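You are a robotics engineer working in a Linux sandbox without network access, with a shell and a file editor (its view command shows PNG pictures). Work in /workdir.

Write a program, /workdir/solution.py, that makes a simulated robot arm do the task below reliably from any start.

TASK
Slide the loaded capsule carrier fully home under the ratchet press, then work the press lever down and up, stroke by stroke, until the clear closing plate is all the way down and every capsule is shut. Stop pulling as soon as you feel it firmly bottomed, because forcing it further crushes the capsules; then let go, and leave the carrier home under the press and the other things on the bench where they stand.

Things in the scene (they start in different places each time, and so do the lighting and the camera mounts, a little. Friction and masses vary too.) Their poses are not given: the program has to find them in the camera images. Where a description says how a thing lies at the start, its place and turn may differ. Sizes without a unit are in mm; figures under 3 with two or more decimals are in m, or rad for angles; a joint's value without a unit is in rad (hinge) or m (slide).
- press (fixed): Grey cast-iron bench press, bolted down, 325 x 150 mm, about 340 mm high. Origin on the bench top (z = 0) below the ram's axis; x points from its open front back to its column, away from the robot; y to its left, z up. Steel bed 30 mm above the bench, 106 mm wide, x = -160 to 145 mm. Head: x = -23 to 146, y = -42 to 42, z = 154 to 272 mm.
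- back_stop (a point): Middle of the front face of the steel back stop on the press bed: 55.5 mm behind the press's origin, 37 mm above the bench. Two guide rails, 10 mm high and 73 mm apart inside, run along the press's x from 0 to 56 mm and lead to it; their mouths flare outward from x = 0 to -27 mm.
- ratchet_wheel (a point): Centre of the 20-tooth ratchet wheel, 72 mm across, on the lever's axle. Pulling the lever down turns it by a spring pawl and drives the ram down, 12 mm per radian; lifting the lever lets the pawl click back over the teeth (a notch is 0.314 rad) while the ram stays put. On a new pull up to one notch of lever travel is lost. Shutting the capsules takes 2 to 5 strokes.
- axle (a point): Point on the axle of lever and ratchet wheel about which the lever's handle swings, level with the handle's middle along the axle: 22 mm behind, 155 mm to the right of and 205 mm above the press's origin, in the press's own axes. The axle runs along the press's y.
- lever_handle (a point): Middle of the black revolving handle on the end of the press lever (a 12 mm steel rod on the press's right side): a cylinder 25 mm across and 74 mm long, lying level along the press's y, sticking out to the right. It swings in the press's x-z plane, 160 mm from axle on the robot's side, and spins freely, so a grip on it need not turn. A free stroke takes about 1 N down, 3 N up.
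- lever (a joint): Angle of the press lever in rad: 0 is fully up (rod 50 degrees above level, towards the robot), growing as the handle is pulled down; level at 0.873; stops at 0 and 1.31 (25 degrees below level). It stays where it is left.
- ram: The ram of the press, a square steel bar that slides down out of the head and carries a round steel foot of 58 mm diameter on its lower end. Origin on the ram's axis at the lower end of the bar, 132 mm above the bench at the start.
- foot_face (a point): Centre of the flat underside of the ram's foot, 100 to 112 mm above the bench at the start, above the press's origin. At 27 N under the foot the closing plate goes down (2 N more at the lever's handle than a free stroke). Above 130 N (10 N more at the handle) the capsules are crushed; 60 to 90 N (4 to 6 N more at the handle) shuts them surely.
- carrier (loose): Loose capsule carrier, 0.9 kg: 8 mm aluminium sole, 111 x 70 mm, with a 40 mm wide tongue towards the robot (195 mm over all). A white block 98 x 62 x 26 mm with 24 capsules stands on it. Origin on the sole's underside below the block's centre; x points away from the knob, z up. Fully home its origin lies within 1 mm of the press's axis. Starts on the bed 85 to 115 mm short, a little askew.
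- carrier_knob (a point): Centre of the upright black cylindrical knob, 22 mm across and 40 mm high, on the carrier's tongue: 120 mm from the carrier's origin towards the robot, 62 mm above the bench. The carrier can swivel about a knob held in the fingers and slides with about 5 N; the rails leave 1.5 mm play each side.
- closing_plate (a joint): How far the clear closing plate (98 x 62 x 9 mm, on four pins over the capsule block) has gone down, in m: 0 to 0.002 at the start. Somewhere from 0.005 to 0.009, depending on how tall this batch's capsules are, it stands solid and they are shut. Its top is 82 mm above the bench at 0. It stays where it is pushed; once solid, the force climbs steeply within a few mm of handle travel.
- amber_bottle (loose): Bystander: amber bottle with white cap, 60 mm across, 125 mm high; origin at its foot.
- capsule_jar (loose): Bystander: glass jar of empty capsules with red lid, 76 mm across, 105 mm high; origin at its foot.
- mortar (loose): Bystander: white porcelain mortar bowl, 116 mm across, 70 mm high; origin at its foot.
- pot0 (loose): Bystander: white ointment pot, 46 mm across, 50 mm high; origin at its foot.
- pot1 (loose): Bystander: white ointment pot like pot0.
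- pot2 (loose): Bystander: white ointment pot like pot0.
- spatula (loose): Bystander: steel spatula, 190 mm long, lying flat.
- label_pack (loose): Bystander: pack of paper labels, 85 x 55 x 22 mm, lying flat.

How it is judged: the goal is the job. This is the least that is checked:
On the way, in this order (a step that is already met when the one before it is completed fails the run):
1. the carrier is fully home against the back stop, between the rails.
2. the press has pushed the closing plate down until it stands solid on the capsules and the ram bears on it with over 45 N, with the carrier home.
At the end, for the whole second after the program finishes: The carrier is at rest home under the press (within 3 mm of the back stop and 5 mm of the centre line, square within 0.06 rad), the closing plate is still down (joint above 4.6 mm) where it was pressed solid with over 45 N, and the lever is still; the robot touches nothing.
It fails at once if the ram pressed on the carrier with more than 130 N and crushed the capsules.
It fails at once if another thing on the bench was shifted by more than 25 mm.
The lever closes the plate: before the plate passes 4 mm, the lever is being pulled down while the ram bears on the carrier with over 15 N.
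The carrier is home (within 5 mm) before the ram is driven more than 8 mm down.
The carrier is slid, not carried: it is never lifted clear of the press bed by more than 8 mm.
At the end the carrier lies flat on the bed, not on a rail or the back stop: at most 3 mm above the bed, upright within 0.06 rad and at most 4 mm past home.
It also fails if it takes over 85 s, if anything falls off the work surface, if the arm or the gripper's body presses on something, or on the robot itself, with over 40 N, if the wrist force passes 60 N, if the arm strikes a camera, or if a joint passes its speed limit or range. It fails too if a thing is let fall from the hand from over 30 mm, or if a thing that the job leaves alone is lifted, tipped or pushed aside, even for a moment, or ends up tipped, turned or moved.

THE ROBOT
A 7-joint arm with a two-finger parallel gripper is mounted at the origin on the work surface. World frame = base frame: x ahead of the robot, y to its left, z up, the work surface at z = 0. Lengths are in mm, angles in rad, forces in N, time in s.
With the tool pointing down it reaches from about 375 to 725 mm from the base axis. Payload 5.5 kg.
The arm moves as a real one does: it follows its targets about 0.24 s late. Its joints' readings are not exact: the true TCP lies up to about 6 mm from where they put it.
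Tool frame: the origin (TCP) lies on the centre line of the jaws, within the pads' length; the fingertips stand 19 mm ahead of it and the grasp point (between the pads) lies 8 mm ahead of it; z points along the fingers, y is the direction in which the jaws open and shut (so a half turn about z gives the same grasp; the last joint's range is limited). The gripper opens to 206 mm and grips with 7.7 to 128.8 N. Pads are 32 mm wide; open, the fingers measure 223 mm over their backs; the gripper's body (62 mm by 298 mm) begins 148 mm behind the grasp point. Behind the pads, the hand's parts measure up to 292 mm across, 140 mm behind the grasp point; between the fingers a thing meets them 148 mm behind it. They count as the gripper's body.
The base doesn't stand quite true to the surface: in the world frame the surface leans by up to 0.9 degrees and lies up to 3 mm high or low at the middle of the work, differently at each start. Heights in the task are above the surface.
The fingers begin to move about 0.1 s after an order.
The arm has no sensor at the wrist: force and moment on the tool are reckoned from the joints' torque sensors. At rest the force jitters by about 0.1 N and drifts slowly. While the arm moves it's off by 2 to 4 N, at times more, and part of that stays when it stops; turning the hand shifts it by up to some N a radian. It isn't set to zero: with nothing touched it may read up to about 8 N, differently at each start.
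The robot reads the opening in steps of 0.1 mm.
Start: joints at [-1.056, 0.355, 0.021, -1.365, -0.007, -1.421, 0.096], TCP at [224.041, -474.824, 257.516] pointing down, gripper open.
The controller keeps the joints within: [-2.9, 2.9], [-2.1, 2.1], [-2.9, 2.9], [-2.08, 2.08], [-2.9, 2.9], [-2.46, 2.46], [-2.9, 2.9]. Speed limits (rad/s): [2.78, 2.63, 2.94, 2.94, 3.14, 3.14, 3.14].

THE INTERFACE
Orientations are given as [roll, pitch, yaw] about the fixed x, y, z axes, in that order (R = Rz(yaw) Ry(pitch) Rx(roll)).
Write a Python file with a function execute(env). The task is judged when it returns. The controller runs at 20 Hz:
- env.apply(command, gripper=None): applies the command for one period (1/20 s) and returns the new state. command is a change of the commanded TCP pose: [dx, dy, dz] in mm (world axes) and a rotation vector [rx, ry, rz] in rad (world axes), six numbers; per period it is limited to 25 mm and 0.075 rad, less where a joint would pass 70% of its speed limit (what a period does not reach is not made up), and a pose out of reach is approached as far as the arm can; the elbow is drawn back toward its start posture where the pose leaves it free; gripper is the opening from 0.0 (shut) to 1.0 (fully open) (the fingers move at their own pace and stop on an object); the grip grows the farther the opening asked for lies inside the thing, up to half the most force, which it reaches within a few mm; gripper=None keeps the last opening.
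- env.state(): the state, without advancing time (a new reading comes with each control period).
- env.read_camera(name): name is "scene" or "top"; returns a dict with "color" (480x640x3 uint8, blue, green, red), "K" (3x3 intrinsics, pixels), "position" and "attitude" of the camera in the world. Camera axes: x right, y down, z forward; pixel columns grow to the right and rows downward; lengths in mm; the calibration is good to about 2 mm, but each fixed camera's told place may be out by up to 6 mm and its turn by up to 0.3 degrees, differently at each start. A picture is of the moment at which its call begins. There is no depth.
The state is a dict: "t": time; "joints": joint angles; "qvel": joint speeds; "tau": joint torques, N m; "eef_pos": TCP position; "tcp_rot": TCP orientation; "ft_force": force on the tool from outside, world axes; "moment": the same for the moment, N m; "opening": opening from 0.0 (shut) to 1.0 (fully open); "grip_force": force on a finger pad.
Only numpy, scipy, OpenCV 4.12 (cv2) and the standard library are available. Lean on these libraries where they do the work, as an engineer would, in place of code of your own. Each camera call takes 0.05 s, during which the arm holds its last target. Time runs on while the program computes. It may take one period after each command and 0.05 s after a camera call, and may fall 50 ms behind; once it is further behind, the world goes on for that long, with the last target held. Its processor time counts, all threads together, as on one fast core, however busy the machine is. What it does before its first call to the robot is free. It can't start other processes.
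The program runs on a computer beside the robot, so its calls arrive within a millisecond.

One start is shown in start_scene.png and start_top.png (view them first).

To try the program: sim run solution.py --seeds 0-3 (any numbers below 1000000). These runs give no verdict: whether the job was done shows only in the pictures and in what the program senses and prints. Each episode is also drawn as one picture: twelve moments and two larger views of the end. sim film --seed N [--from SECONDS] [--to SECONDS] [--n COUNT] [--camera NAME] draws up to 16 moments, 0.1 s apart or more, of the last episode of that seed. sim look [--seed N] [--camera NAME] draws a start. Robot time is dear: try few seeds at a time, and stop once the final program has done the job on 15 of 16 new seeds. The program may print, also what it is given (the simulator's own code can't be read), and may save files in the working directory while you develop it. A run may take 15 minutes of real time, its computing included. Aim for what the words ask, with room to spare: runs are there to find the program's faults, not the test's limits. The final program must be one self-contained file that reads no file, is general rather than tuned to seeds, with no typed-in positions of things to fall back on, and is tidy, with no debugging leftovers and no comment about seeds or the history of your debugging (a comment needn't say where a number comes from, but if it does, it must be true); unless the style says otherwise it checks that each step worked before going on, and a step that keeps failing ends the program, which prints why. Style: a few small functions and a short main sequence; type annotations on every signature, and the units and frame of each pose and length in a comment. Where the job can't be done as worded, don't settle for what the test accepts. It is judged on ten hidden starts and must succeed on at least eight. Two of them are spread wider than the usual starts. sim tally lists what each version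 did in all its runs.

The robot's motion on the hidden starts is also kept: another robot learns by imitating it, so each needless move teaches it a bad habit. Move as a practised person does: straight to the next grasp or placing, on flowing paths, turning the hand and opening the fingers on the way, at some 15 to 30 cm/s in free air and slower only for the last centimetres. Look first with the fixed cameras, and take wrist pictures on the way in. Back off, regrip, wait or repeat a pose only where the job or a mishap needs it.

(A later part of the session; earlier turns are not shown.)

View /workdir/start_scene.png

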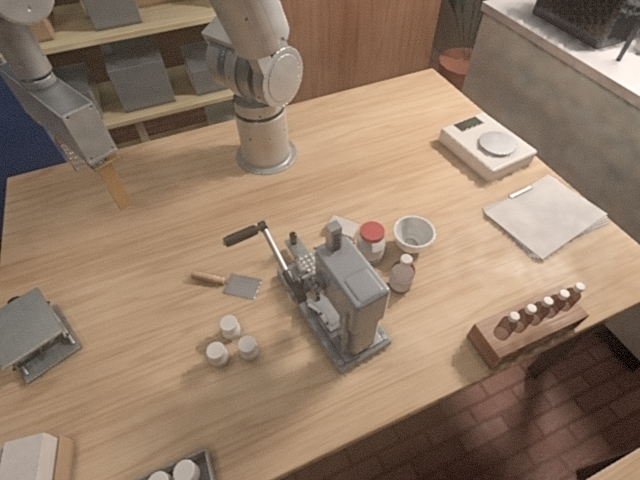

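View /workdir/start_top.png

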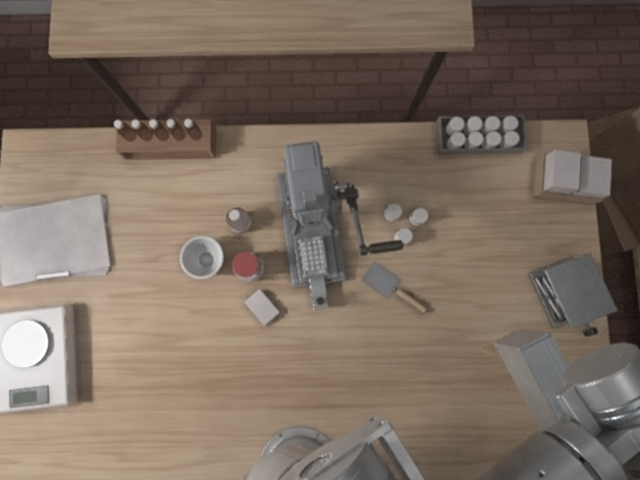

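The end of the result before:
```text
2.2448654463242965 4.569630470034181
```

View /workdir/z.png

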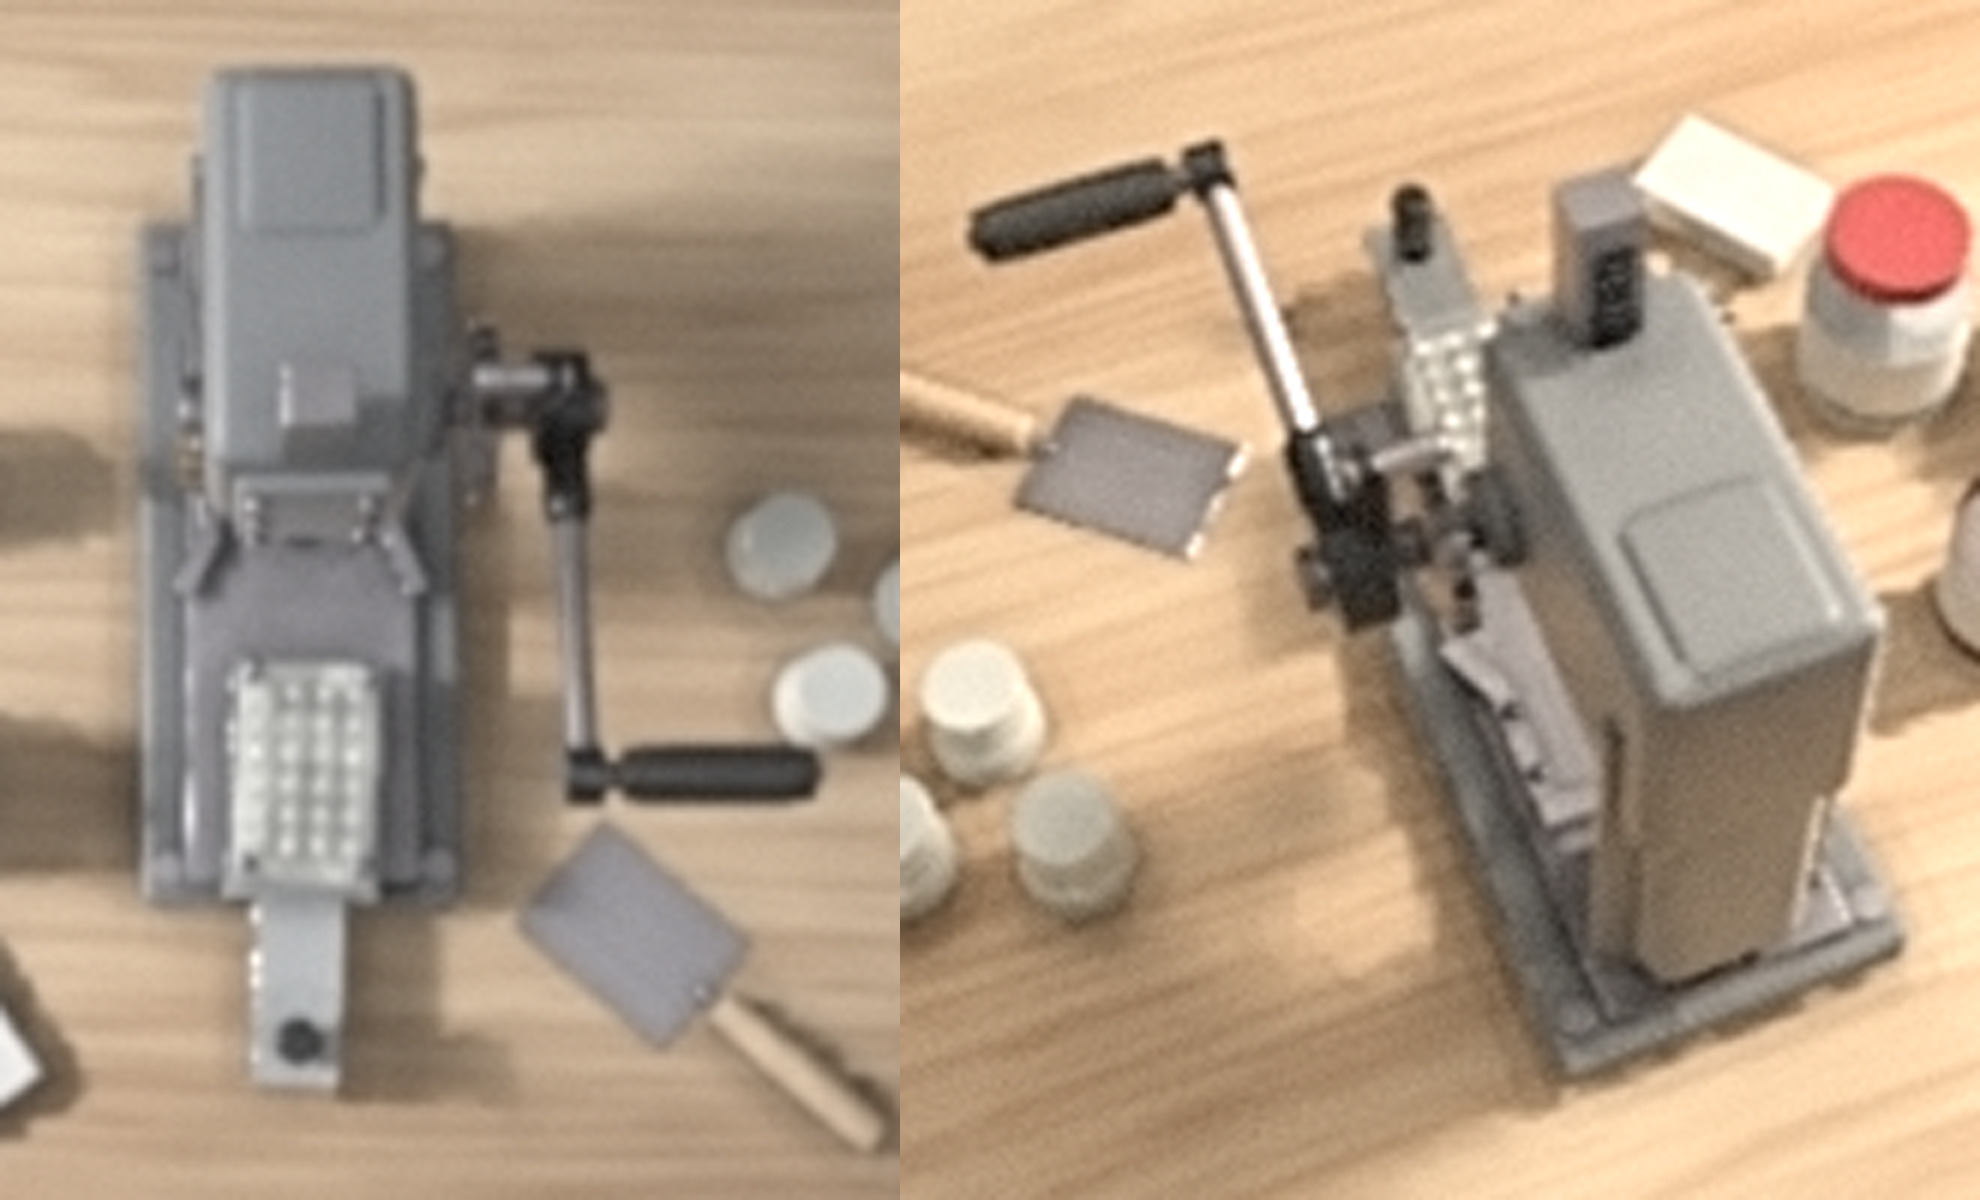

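```bash
cd /workdir; cat > chroma.py <<'E'
import pickle,glob,cv2,numpy as np
D=[pickle.load(open(f,'rb')) for f in sorted(glob.glob('data/g*.pkl'))]
rows=[]
for n,(x0,y0) in (('top',(190,100)),('scene',(180,160))):
    t=[];u=[]
    for i in (0,1,5,7,15):
        im=D[i][n][0]['color'].astype(np.float32)
        c=(im[...,2]-im[...,0])/(im[...,2]+im[...,0]+10)
        t.append(cv2.resize(np.clip(c*800+50,0,255)[y0:y0+250,x0:x0+270],None,fx=1.45,fy=1.45))
        u.append(cv2.resize(np.clip(im[...,2]*2,0,255)[y0:y0+250,x0:x0+270],None,fx=1.45,fy=1.45))
    rows+=[np.hstack(t),np.hstack(u)]
cv2.imwrite('z.png',np.vstack(rows).astype(np.uint8))
E
python3 chroma.py
cat > probe.py <<'E'
import numpy as np, pickle
from scipy.spatial.transform import Rotation as Ro
def execute(env):
    s=env.state(); log=[]; ims=[]
    p=s['eef_pos'].copy(); R=Ro.from_euler('xyz',s['tcp_rot'])
    def step(dp,dr,g=None):
        nonlocal p,R
        s=env.apply(np.r_[dp,dr],g); p=p+dp; R=Ro.from_rotvec(dr)*R
        log.append(dict(s,cp=p.copy(),cr=R.as_rotvec(),g=g))
    def go(q,e,T,g=None):
        n=int(T*20); dp=np.array(q)-p; dr=(Ro.from_euler('xyz',e)*R.inv()).as_rotvec()
        u=np.linspace(0,1,n+1); u=np.diff(u**3*(10-15*u+6*u*u))
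        for k in u: step(dp*k,dr*k,g)
        for k in range(12): step(np.zeros(3),np.zeros(3),g)
    go([300,-400,330],[np.pi,0,-1.57],1.5,0.25)
    ims.append((env.state(),env.read_camera('scene'),env.read_camera('top')))
    go([330,-400,300],[np.pi,0,-1.57],0.05,0.)
    go([330,-400,200],[np.pi,0,-1.57],2,0.25)
    go([330,-400,300],[np.pi,0,-1.57],1)
    go([330,-400,200],[np.pi,0,-1.57],2)
    go([330,-400,300],[np.pi,0,-1.57],1)
    go([330,-400,200],[np.pi,0,-1.57],5)
    go([300,-400,250],[np.pi+.4,-0.3,-.8],1.5)
    go([250,-350,200],[np.pi,-0.5,-.9],1.5)
    ims.append((env.state(),env.read_camera('scene'),env.read_camera('top')))
    pickle.dump((log,ims),open('/workdir/probe.pkl','wb'))
E
sim run probe.py --seeds 0; python3 -c "import matplotlib; print(matplotlib.__version__)"
```

View /workdir/z.png

```text
seed 0: ran (22.45 s)
  peaks (forces smoothed over 0.04 s; joint_speed as a share of its limit): {'wrist_N': 2.04, 'joint_speed': 0.69}
seed 0 drawn, picture: /workdir/pics/film_17_0.png
1 run
Traceback (most recent call last):
  File "<string>", line 1, in <module>
    import matplotlib; print(matplotlib.__version__)
    ^^^^^^^^^^^^^^^^^
ModuleNotFoundError: No module named 'matplotlib'
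```

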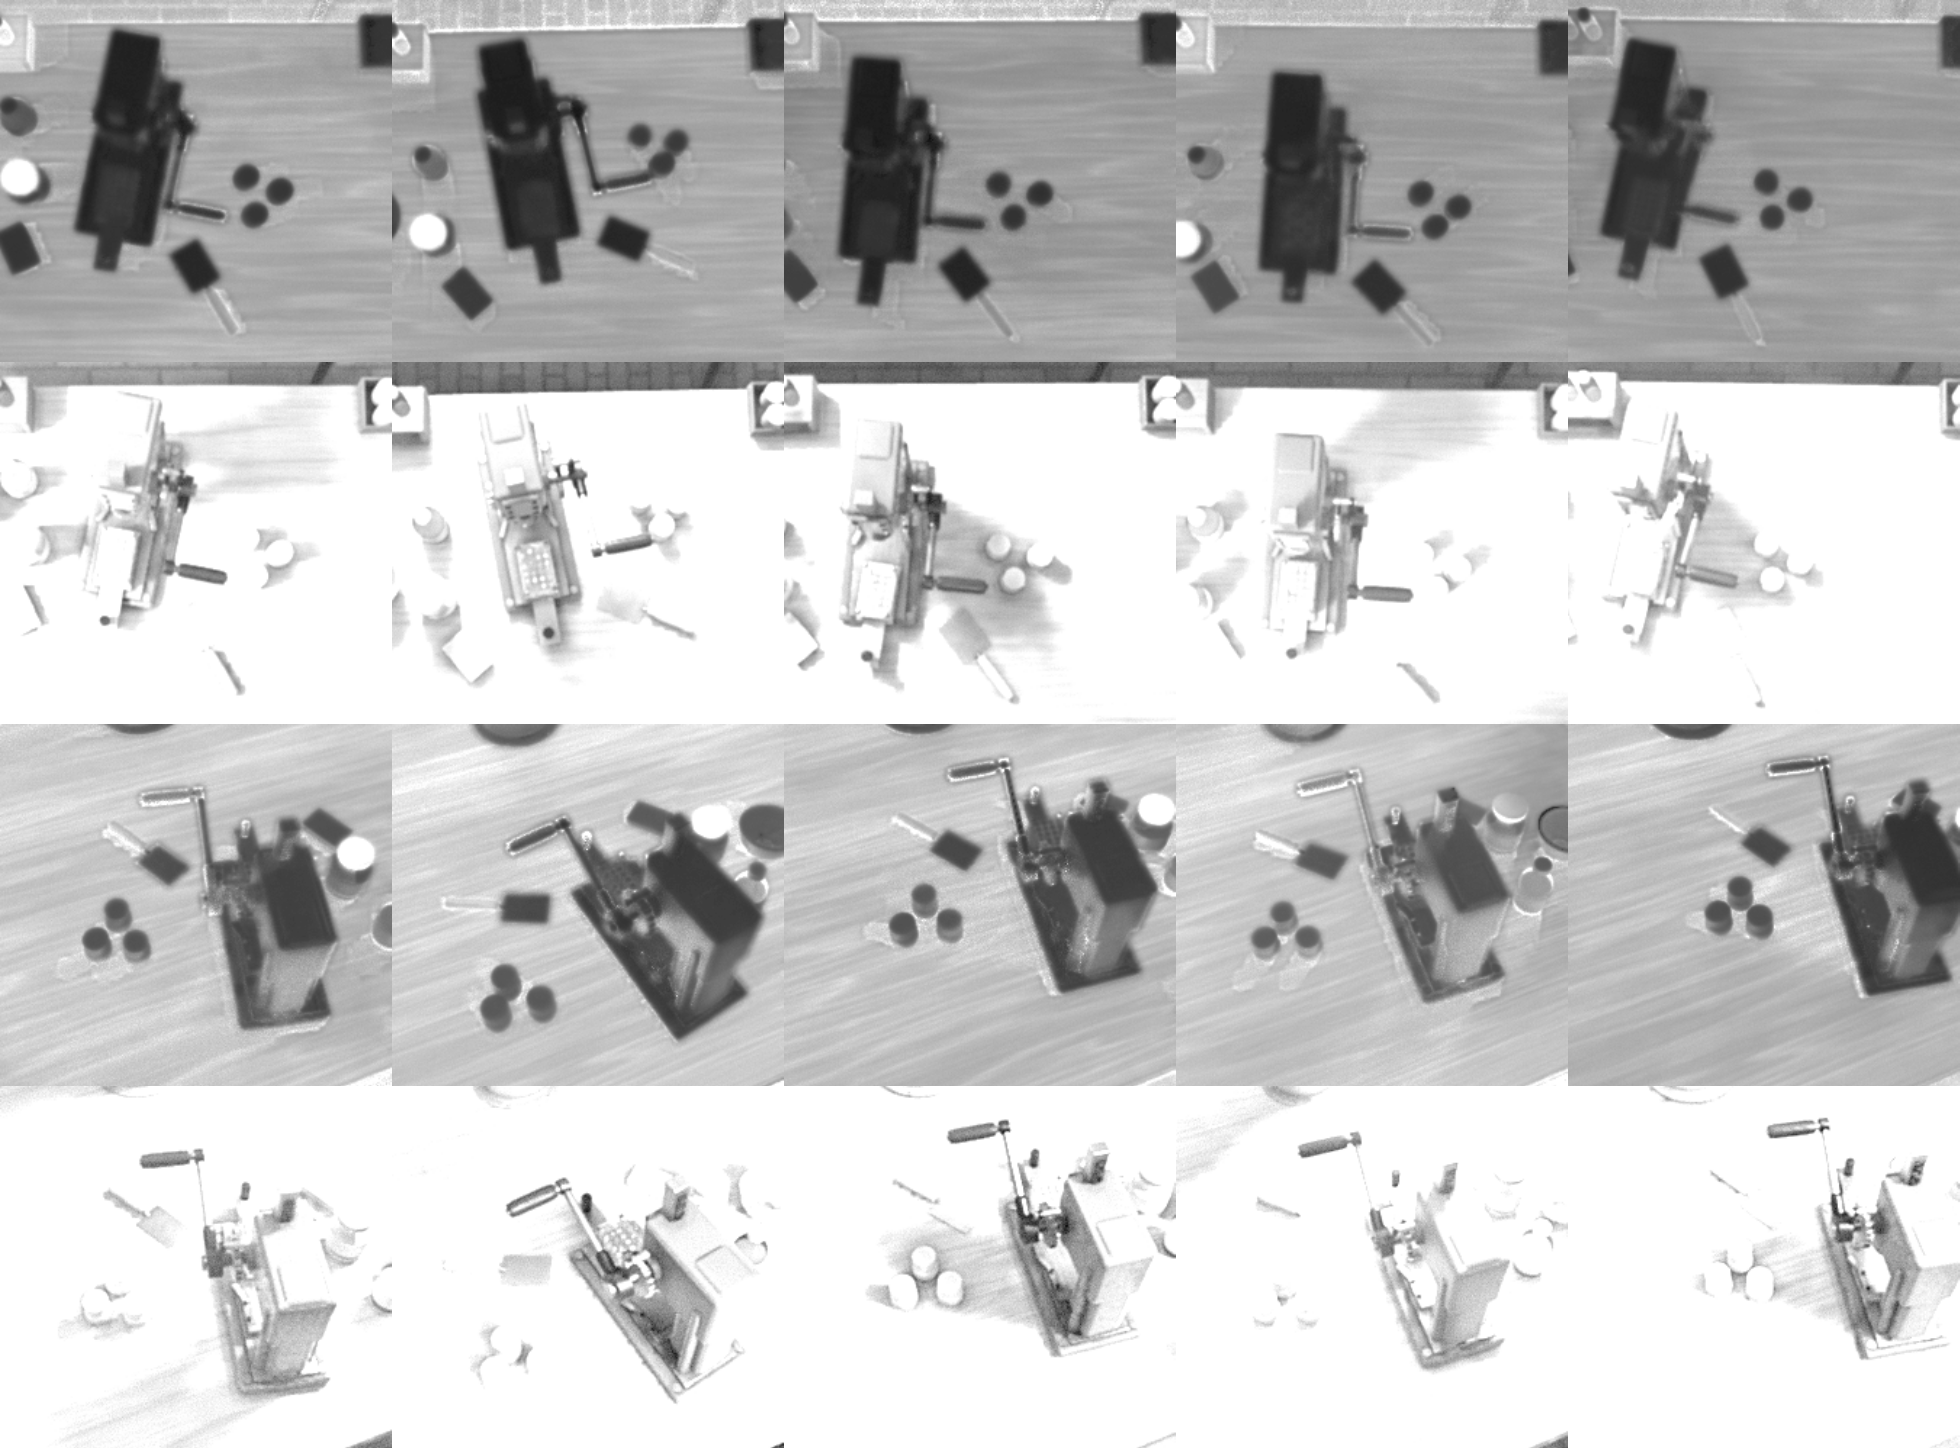

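```bash
cd /workdir; cat > plot.py <<'E'
import numpy as np, cv2
COL=[(0,0,220),(0,150,0),(220,0,0),(0,150,220),(180,0,180),(150,150,0),(60,60,60),(120,120,255)]
def panel(series,title,W=1800,H=260,ylim=None,xlim=None):
    im=np.full((H,W,3),255,np.uint8)
    xs=np.concatenate([s[0] for s in series]); ys=np.concatenate([s[1] for s in series])
    x0,x1=xlim or (xs.min(),xs.max()); y0,y1=ylim or (ys.min(),ys.max()+1e-9)
    f=lambda x,y:np.c_[50+(np.asarray(x)-x0)/(x1-x0)*(W-60),H-20-(np.asarray(y)-y0)/(y1-y0)*(H-35)].round().astype(np.int32)
    def ticks(a,b,n):
        s=10**np.floor(np.log10((b-a)/n)); s*=[k for k in (1,2,5,10) if (b-a)/(s*k)<=n][0]
        return np.arange(np.ceil(a/s)*s,b,s)
    for y in ticks(y0,y1,10):
        p=f([x0,x1],[y,y]); cv2.line(im,tuple(p[0]),tuple(p[1]),(220,220,220)); cv2.putText(im,f'{y:.4g}',(2,p[0,1]+4),0,.4,(0,0,0))
    for x in ticks(x0,x1,30):
        p=f([x,x],[y0,y1]); cv2.line(im,tuple(p[0]),tuple(p[1]),(220,220,220)); cv2.putText(im,f'{x:.4g}',(p[0,0]-8,H-5),0,.4,(0,0,0))
    for i,(x,y) in enumerate(series): cv2.polylines(im,[f(x,y)],False,COL[i%8],1,cv2.LINE_AA)
    cv2.putText(im,title,(60,14),0,.5,(0,0,0)); return im
def cols(t,A): A=np.asarray(A).reshape(len(t),-1); return [(t,A[:,i]) for i in range(A.shape[1])]
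E
cat > ana.py <<'E'
import pickle,numpy as np,cv2
from plot import *
from scipy.spatial.transform import Rotation as Ro
from scipy.optimize import least_squares
log,ims=pickle.load(open('probe.pkl','rb'))
g=lambda k:np.array([l[k] for l in log]); t=g('t')
cv2.imwrite('z.png',np.vstack([panel(cols(t,g('ft_force')),'F',H=400),panel(cols(t,g('qvel')),'qvel'),panel(cols(t,g('eef_pos')-g('cp')),'err'),panel(cols(t,g('opening')),'open',H=150),panel(cols(t,g('moment')),'M')]))
def fk(q,L,sg):
    R=np.eye(3);p=np.zeros(3)
    ax='zyzyzyz'
    off=[[0,0,0],[L[4],0,L[0]],[0,0,0],[L[5],0,L[1]],[L[6],0,0],[L[7],0,L[2]],[0,0,0]]
    for i in range(7):
        p=p+R@off[i]; R=R@Ro.from_euler(ax[i],q[i]*sg[i]).as_matrix()
    return p+R@[0,0,L[3]],R
Q=g('joints')[::5];P=g('eef_pos')[::5]
sg=[1,1,1,-1,1,-1,1]
r=least_squares(lambda L:np.concatenate([fk(q,L,sg)[0]-p for q,p in zip(Q,P)]),[300,400,400,400,0,0,0,0]);print(r.x.round(1),np.std(r.fun))
for i in (0,100,-1): print(fk(g('joints')[i],r.x,sg)[1].T@Ro.from_euler('xyz',g('tcp_rot')[i]).as_matrix(), g('joints')[i])
for i in range(40,62): print(t[i],(g('eef_pos')[i]).round(2),g('cp')[i].round(2),g('opening')[i]*206,g('ft_force')[i].round(2))
cv2.imwrite('z2.png',np.vstack([np.hstack([m[1]['color'],m[2]['color']]) for m in ims]))
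E
python3 ana.py
```

View /workdir/z.png

View /workdir/z2.png

```text
[ 150.3  445.1  390.5  266.1  -47.8   27.2 -101.8   80.1] 17.051151276165303
[[-1.00000000e+00 -3.46967777e-16  1.55699114e-16]
 [ 3.42997728e-16 -1.00000000e+00  1.85406385e-16]
 [ 1.94292956e-16  2.03678769e-16  1.00000000e+00]] [-1.05548562  0.35517563  0.02126906 -1.36593028 -0.00732479 -1.42149572
  0.09550275]
[[-1.00000000e+00 -4.25408830e-17  2.21537298e-16]
 [-5.38998098e-18 -1.00000000e+00  3.22918950e-16]
 [ 2.07263227e-16  3.62157918e-16  1.00000000e+00]] [-0.80318001  0.35168024 -0.00641951 -1.49621741  0.00153931 -1.29238304
  0.76040802]
[[-1.00000000e+00 -1.42624536e-16  2.64716488e-16]
 [ 3.12487084e-16 -1.00000000e+00  4.35880109e-17]
 [ 3.58069479e-16 -9.23709981e-17  1.00000000e+00]] [ 0.01214047 -0.10270312 -0.79478676 -2.07578264 -0.03612683 -0.68412686
  0.09843892]
2.05 [ 299.64 -400.65  330.21] [ 300. -400.  330.] 51.47996108949416 [ 5.35  1.24 -4.5 ]
2.1 [ 299.76 -400.58  330.26] [ 300. -400.  330.] 51.47996108949416 [ 5.16  1.28 -4.59]
2.25 [ 300.13 -400.34  330.36] [ 330. -400.  300.] 51.47996108949416 [ 4.72  1.69 -4.71]
2.3 [ 300.51 -400.1   330.33] [ 330. -400.  300.] 51.47996108949416 [ 3.51  1.19 -4.49]
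2.35 [ 302.6  -399.84  330.08] [ 330. -400.  300.] 45.86906614785991 [ 2.89  1.5  -3.84]
2.4 [ 307.08 -400.58  328.58] [ 330. -400.  300.] 35.629182879377424 [ 3.78  1.18 -3.42]
2.45 [ 311.5  -400.76  325.68] [ 330. -400.  300.] 23.706031128404664 [ 4.84  0.85 -2.93]
2.5 [ 314.41 -400.01  322.11] [ 330. -400.  300.] 11.22178988326848 [ 5.31  0.29 -4.49]
2.55 [ 316.03 -399.04  318.73] [ 330. -400.  300.] 3.9276264591439687 [ 5.31  0.52 -4.05]
2.6 [ 316.87 -398.43  316.11] [ 330. -400.  300.] 1.40272373540856 [ 5.38  0.85 -4.15]
2.65 [ 317.37 -398.31  314.49] [ 330. -400.  300.] 0.42081712062256804 [ 5.62  0.66 -4.06]
2.7 [ 317.71 -398.54  313.68] [ 330. -400.  300.] 0.42081712062256804 [ 5.    0.67 -3.97]
2.75 [ 318.   -398.91  313.43] [ 330. -400.  300.] 0.42081712062256804 [ 4.9   0.58 -3.55]
2.8 [ 318.02 -399.42  313.44] [ 330. -400.  300.] 0.42081712062256804 [ 4.96  0.46 -3.56]
2.85 [ 317.94 -399.85  313.5 ] [ 330. -400.  300.] 0.42081712062256804 [ 4.48  0.17 -3.41]
2.9 [ 317.97 -400.09  313.52] [ 330.   -400.    299.98] 0.42081712062256804 [ 4.86  0.29 -3.45]
2.95 [ 318.13 -400.19  313.52] [ 330.   -400.    299.88] 0.42081712062256804 [ 4.95  0.57 -3.22]
3.0 [ 318.25 -400.2   313.45] [ 330.   -400.    299.62] 6.031712062256808 [ 5.14  0.39 -3.34]
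3.05 [ 318.29 -400.14  313.32] [ 330.   -400.    299.14] 16.271595330739295 [ 5.43  0.69 -3.51]
3.1 [ 318.23 -400.12  313.13] [ 330.   -400.    298.39] 28.19474708171206 [ 5.44  0.93 -3.3 ]
3.15 [ 318.17 -400.15  312.81] [ 330.   -400.    297.34] 40.67898832684825 [ 5.39  0.34 -3.78]
3.2 [ 318.18 -400.21  312.35] [ 330.   -400.    295.95] 47.69260700389105 [ 5.14  0.26 -3.29]
```

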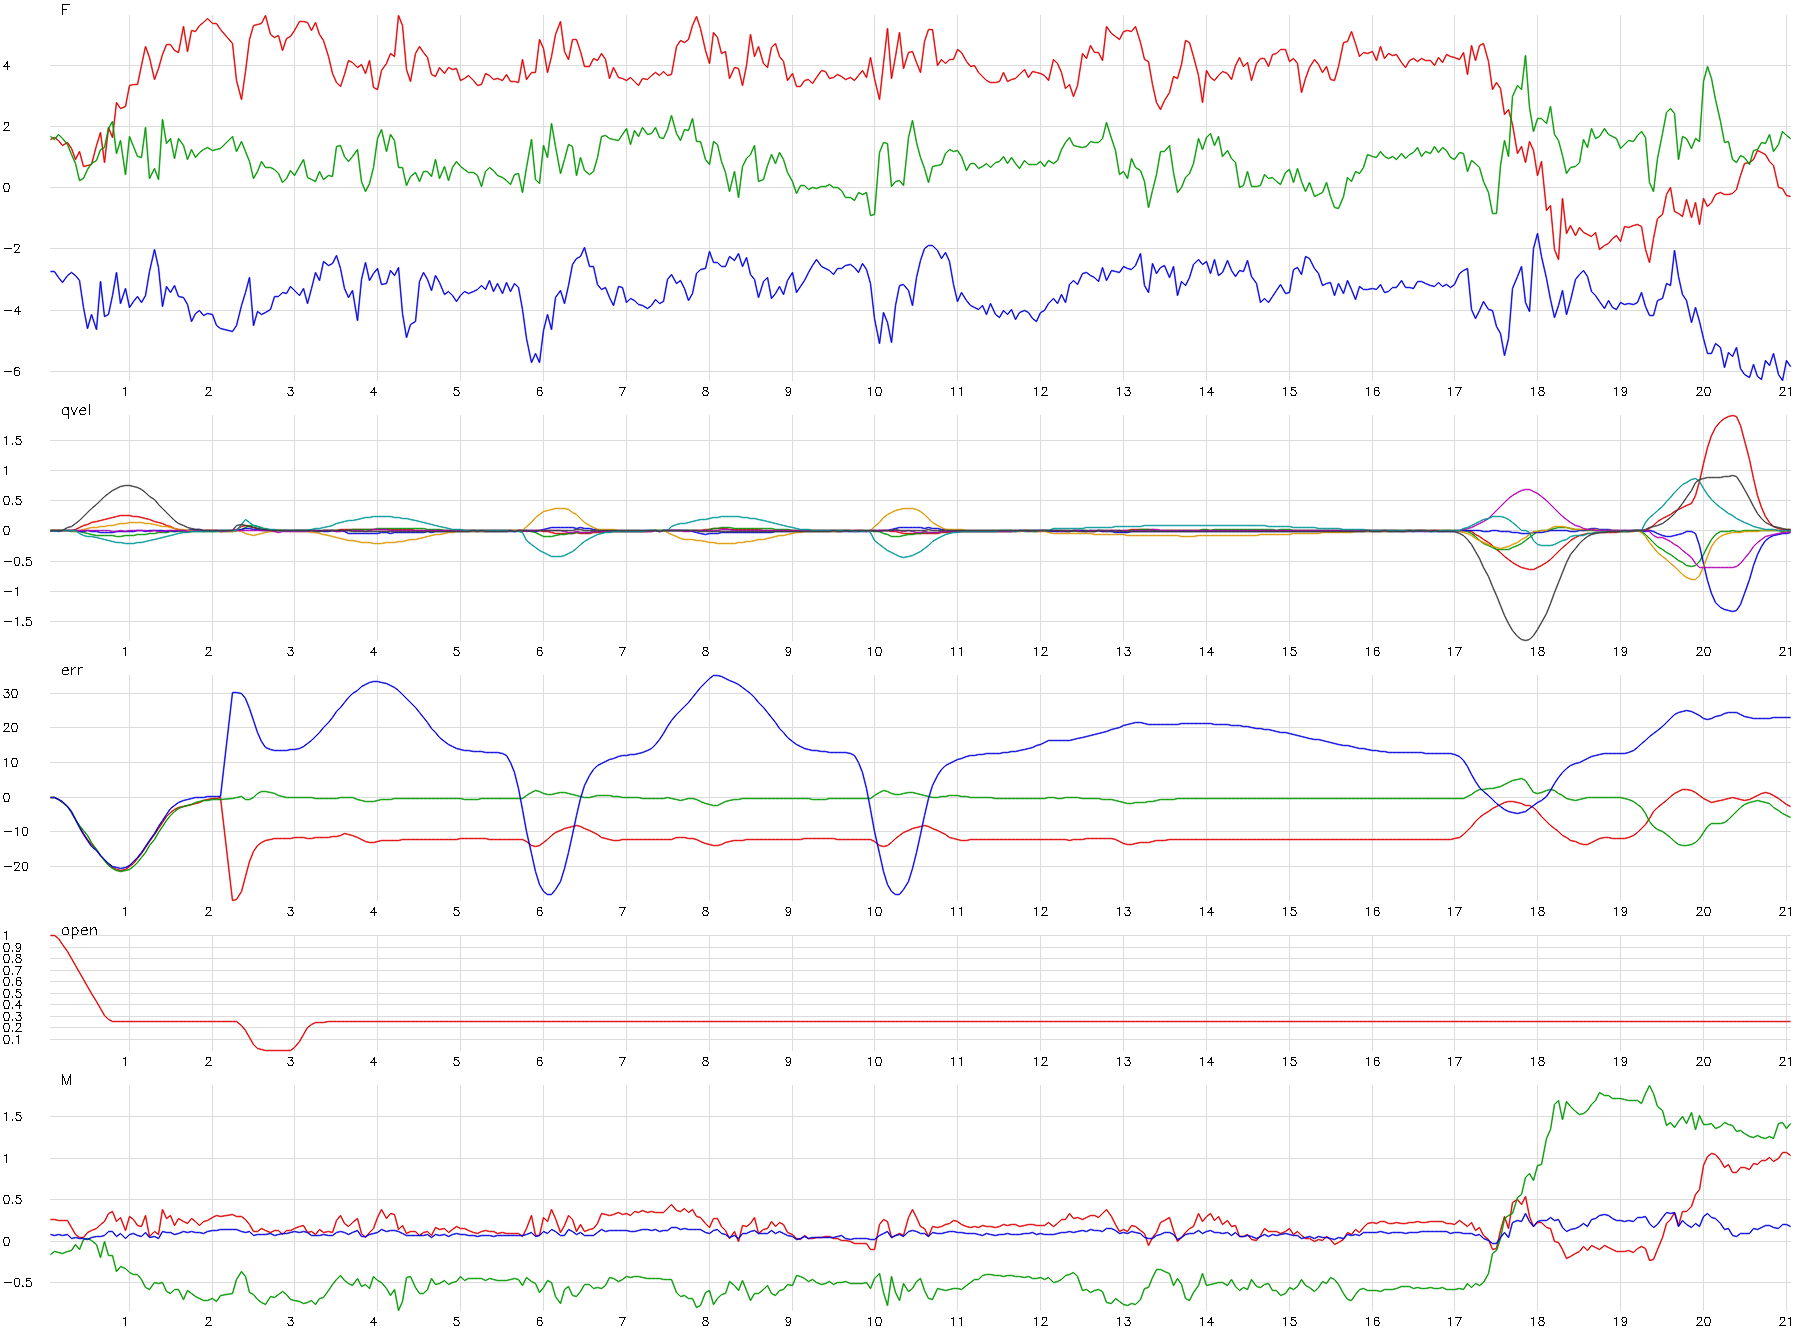

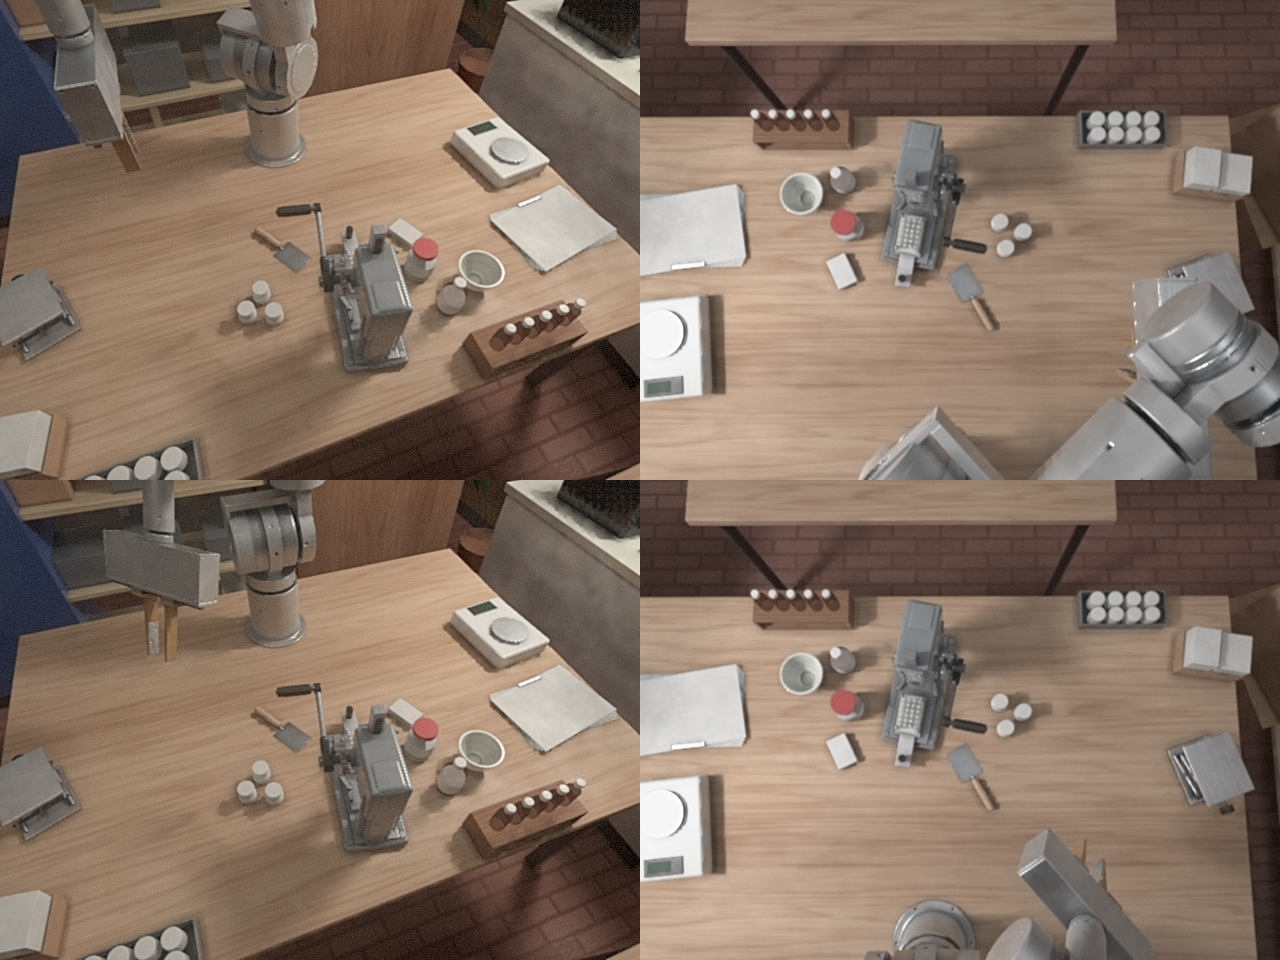

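```bash
cd /workdir; cat > kin0.py <<'E'
import pickle,numpy as np
from scipy.spatial.transform import Rotation as Ro
log,ims=pickle.load(open('probe.pkl','rb'))
g=lambda k:np.array([l[k] for l in log])
sg=[1,1,1,-1,1,-1,1];ax='zyzyzyz'
def Rs(q):
    R=np.eye(3);o=[R]
    for i in range(7): R=R@Ro.from_euler(ax[i],q[i]*sg[i]).as_matrix();o.append(R)
    return o
# columns
sel=[(0,2),(1,0),(1,1),(2,2),(3,0),(3,1),(2,0),(4,0),(4,2),(5,0),(5,1),(6,0),(6,2),(7,0),(7,1)]
A=np.vstack([np.array([Rs(q)[i][:,j] for i,j in sel]).T for q in g('joints')]);b=g('eef_pos').ravel()
x,res,rk,sv=np.linalg.lstsq(A,b,rcond=1e-7);print(dict(zip(sel,x.round(2))),np.std(A@x-b),rk)
E
python3 kin0.py
```

```text
{(0, 2): np.float64(332.98), (1, 0): np.float64(0.0), (1, 1): np.float64(99.8), (2, 2): np.float64(458.28), (3, 0): np.float64(-0.0), (3, 1): np.float64(-82.68), (2, 0): np.float64(-0.0), (4, 0): np.float64(0.0), (4, 2): np.float64(365.45), (5, 0): np.float64(-0.0), (5, 1): np.float64(-63.8), (6, 0): np.float64(0.0), (6, 2): np.float64(450.24), (7, 0): np.float64(0.0), (7, 1): np.float64(-0.0)} 2.6753433565655844e-13 15
```

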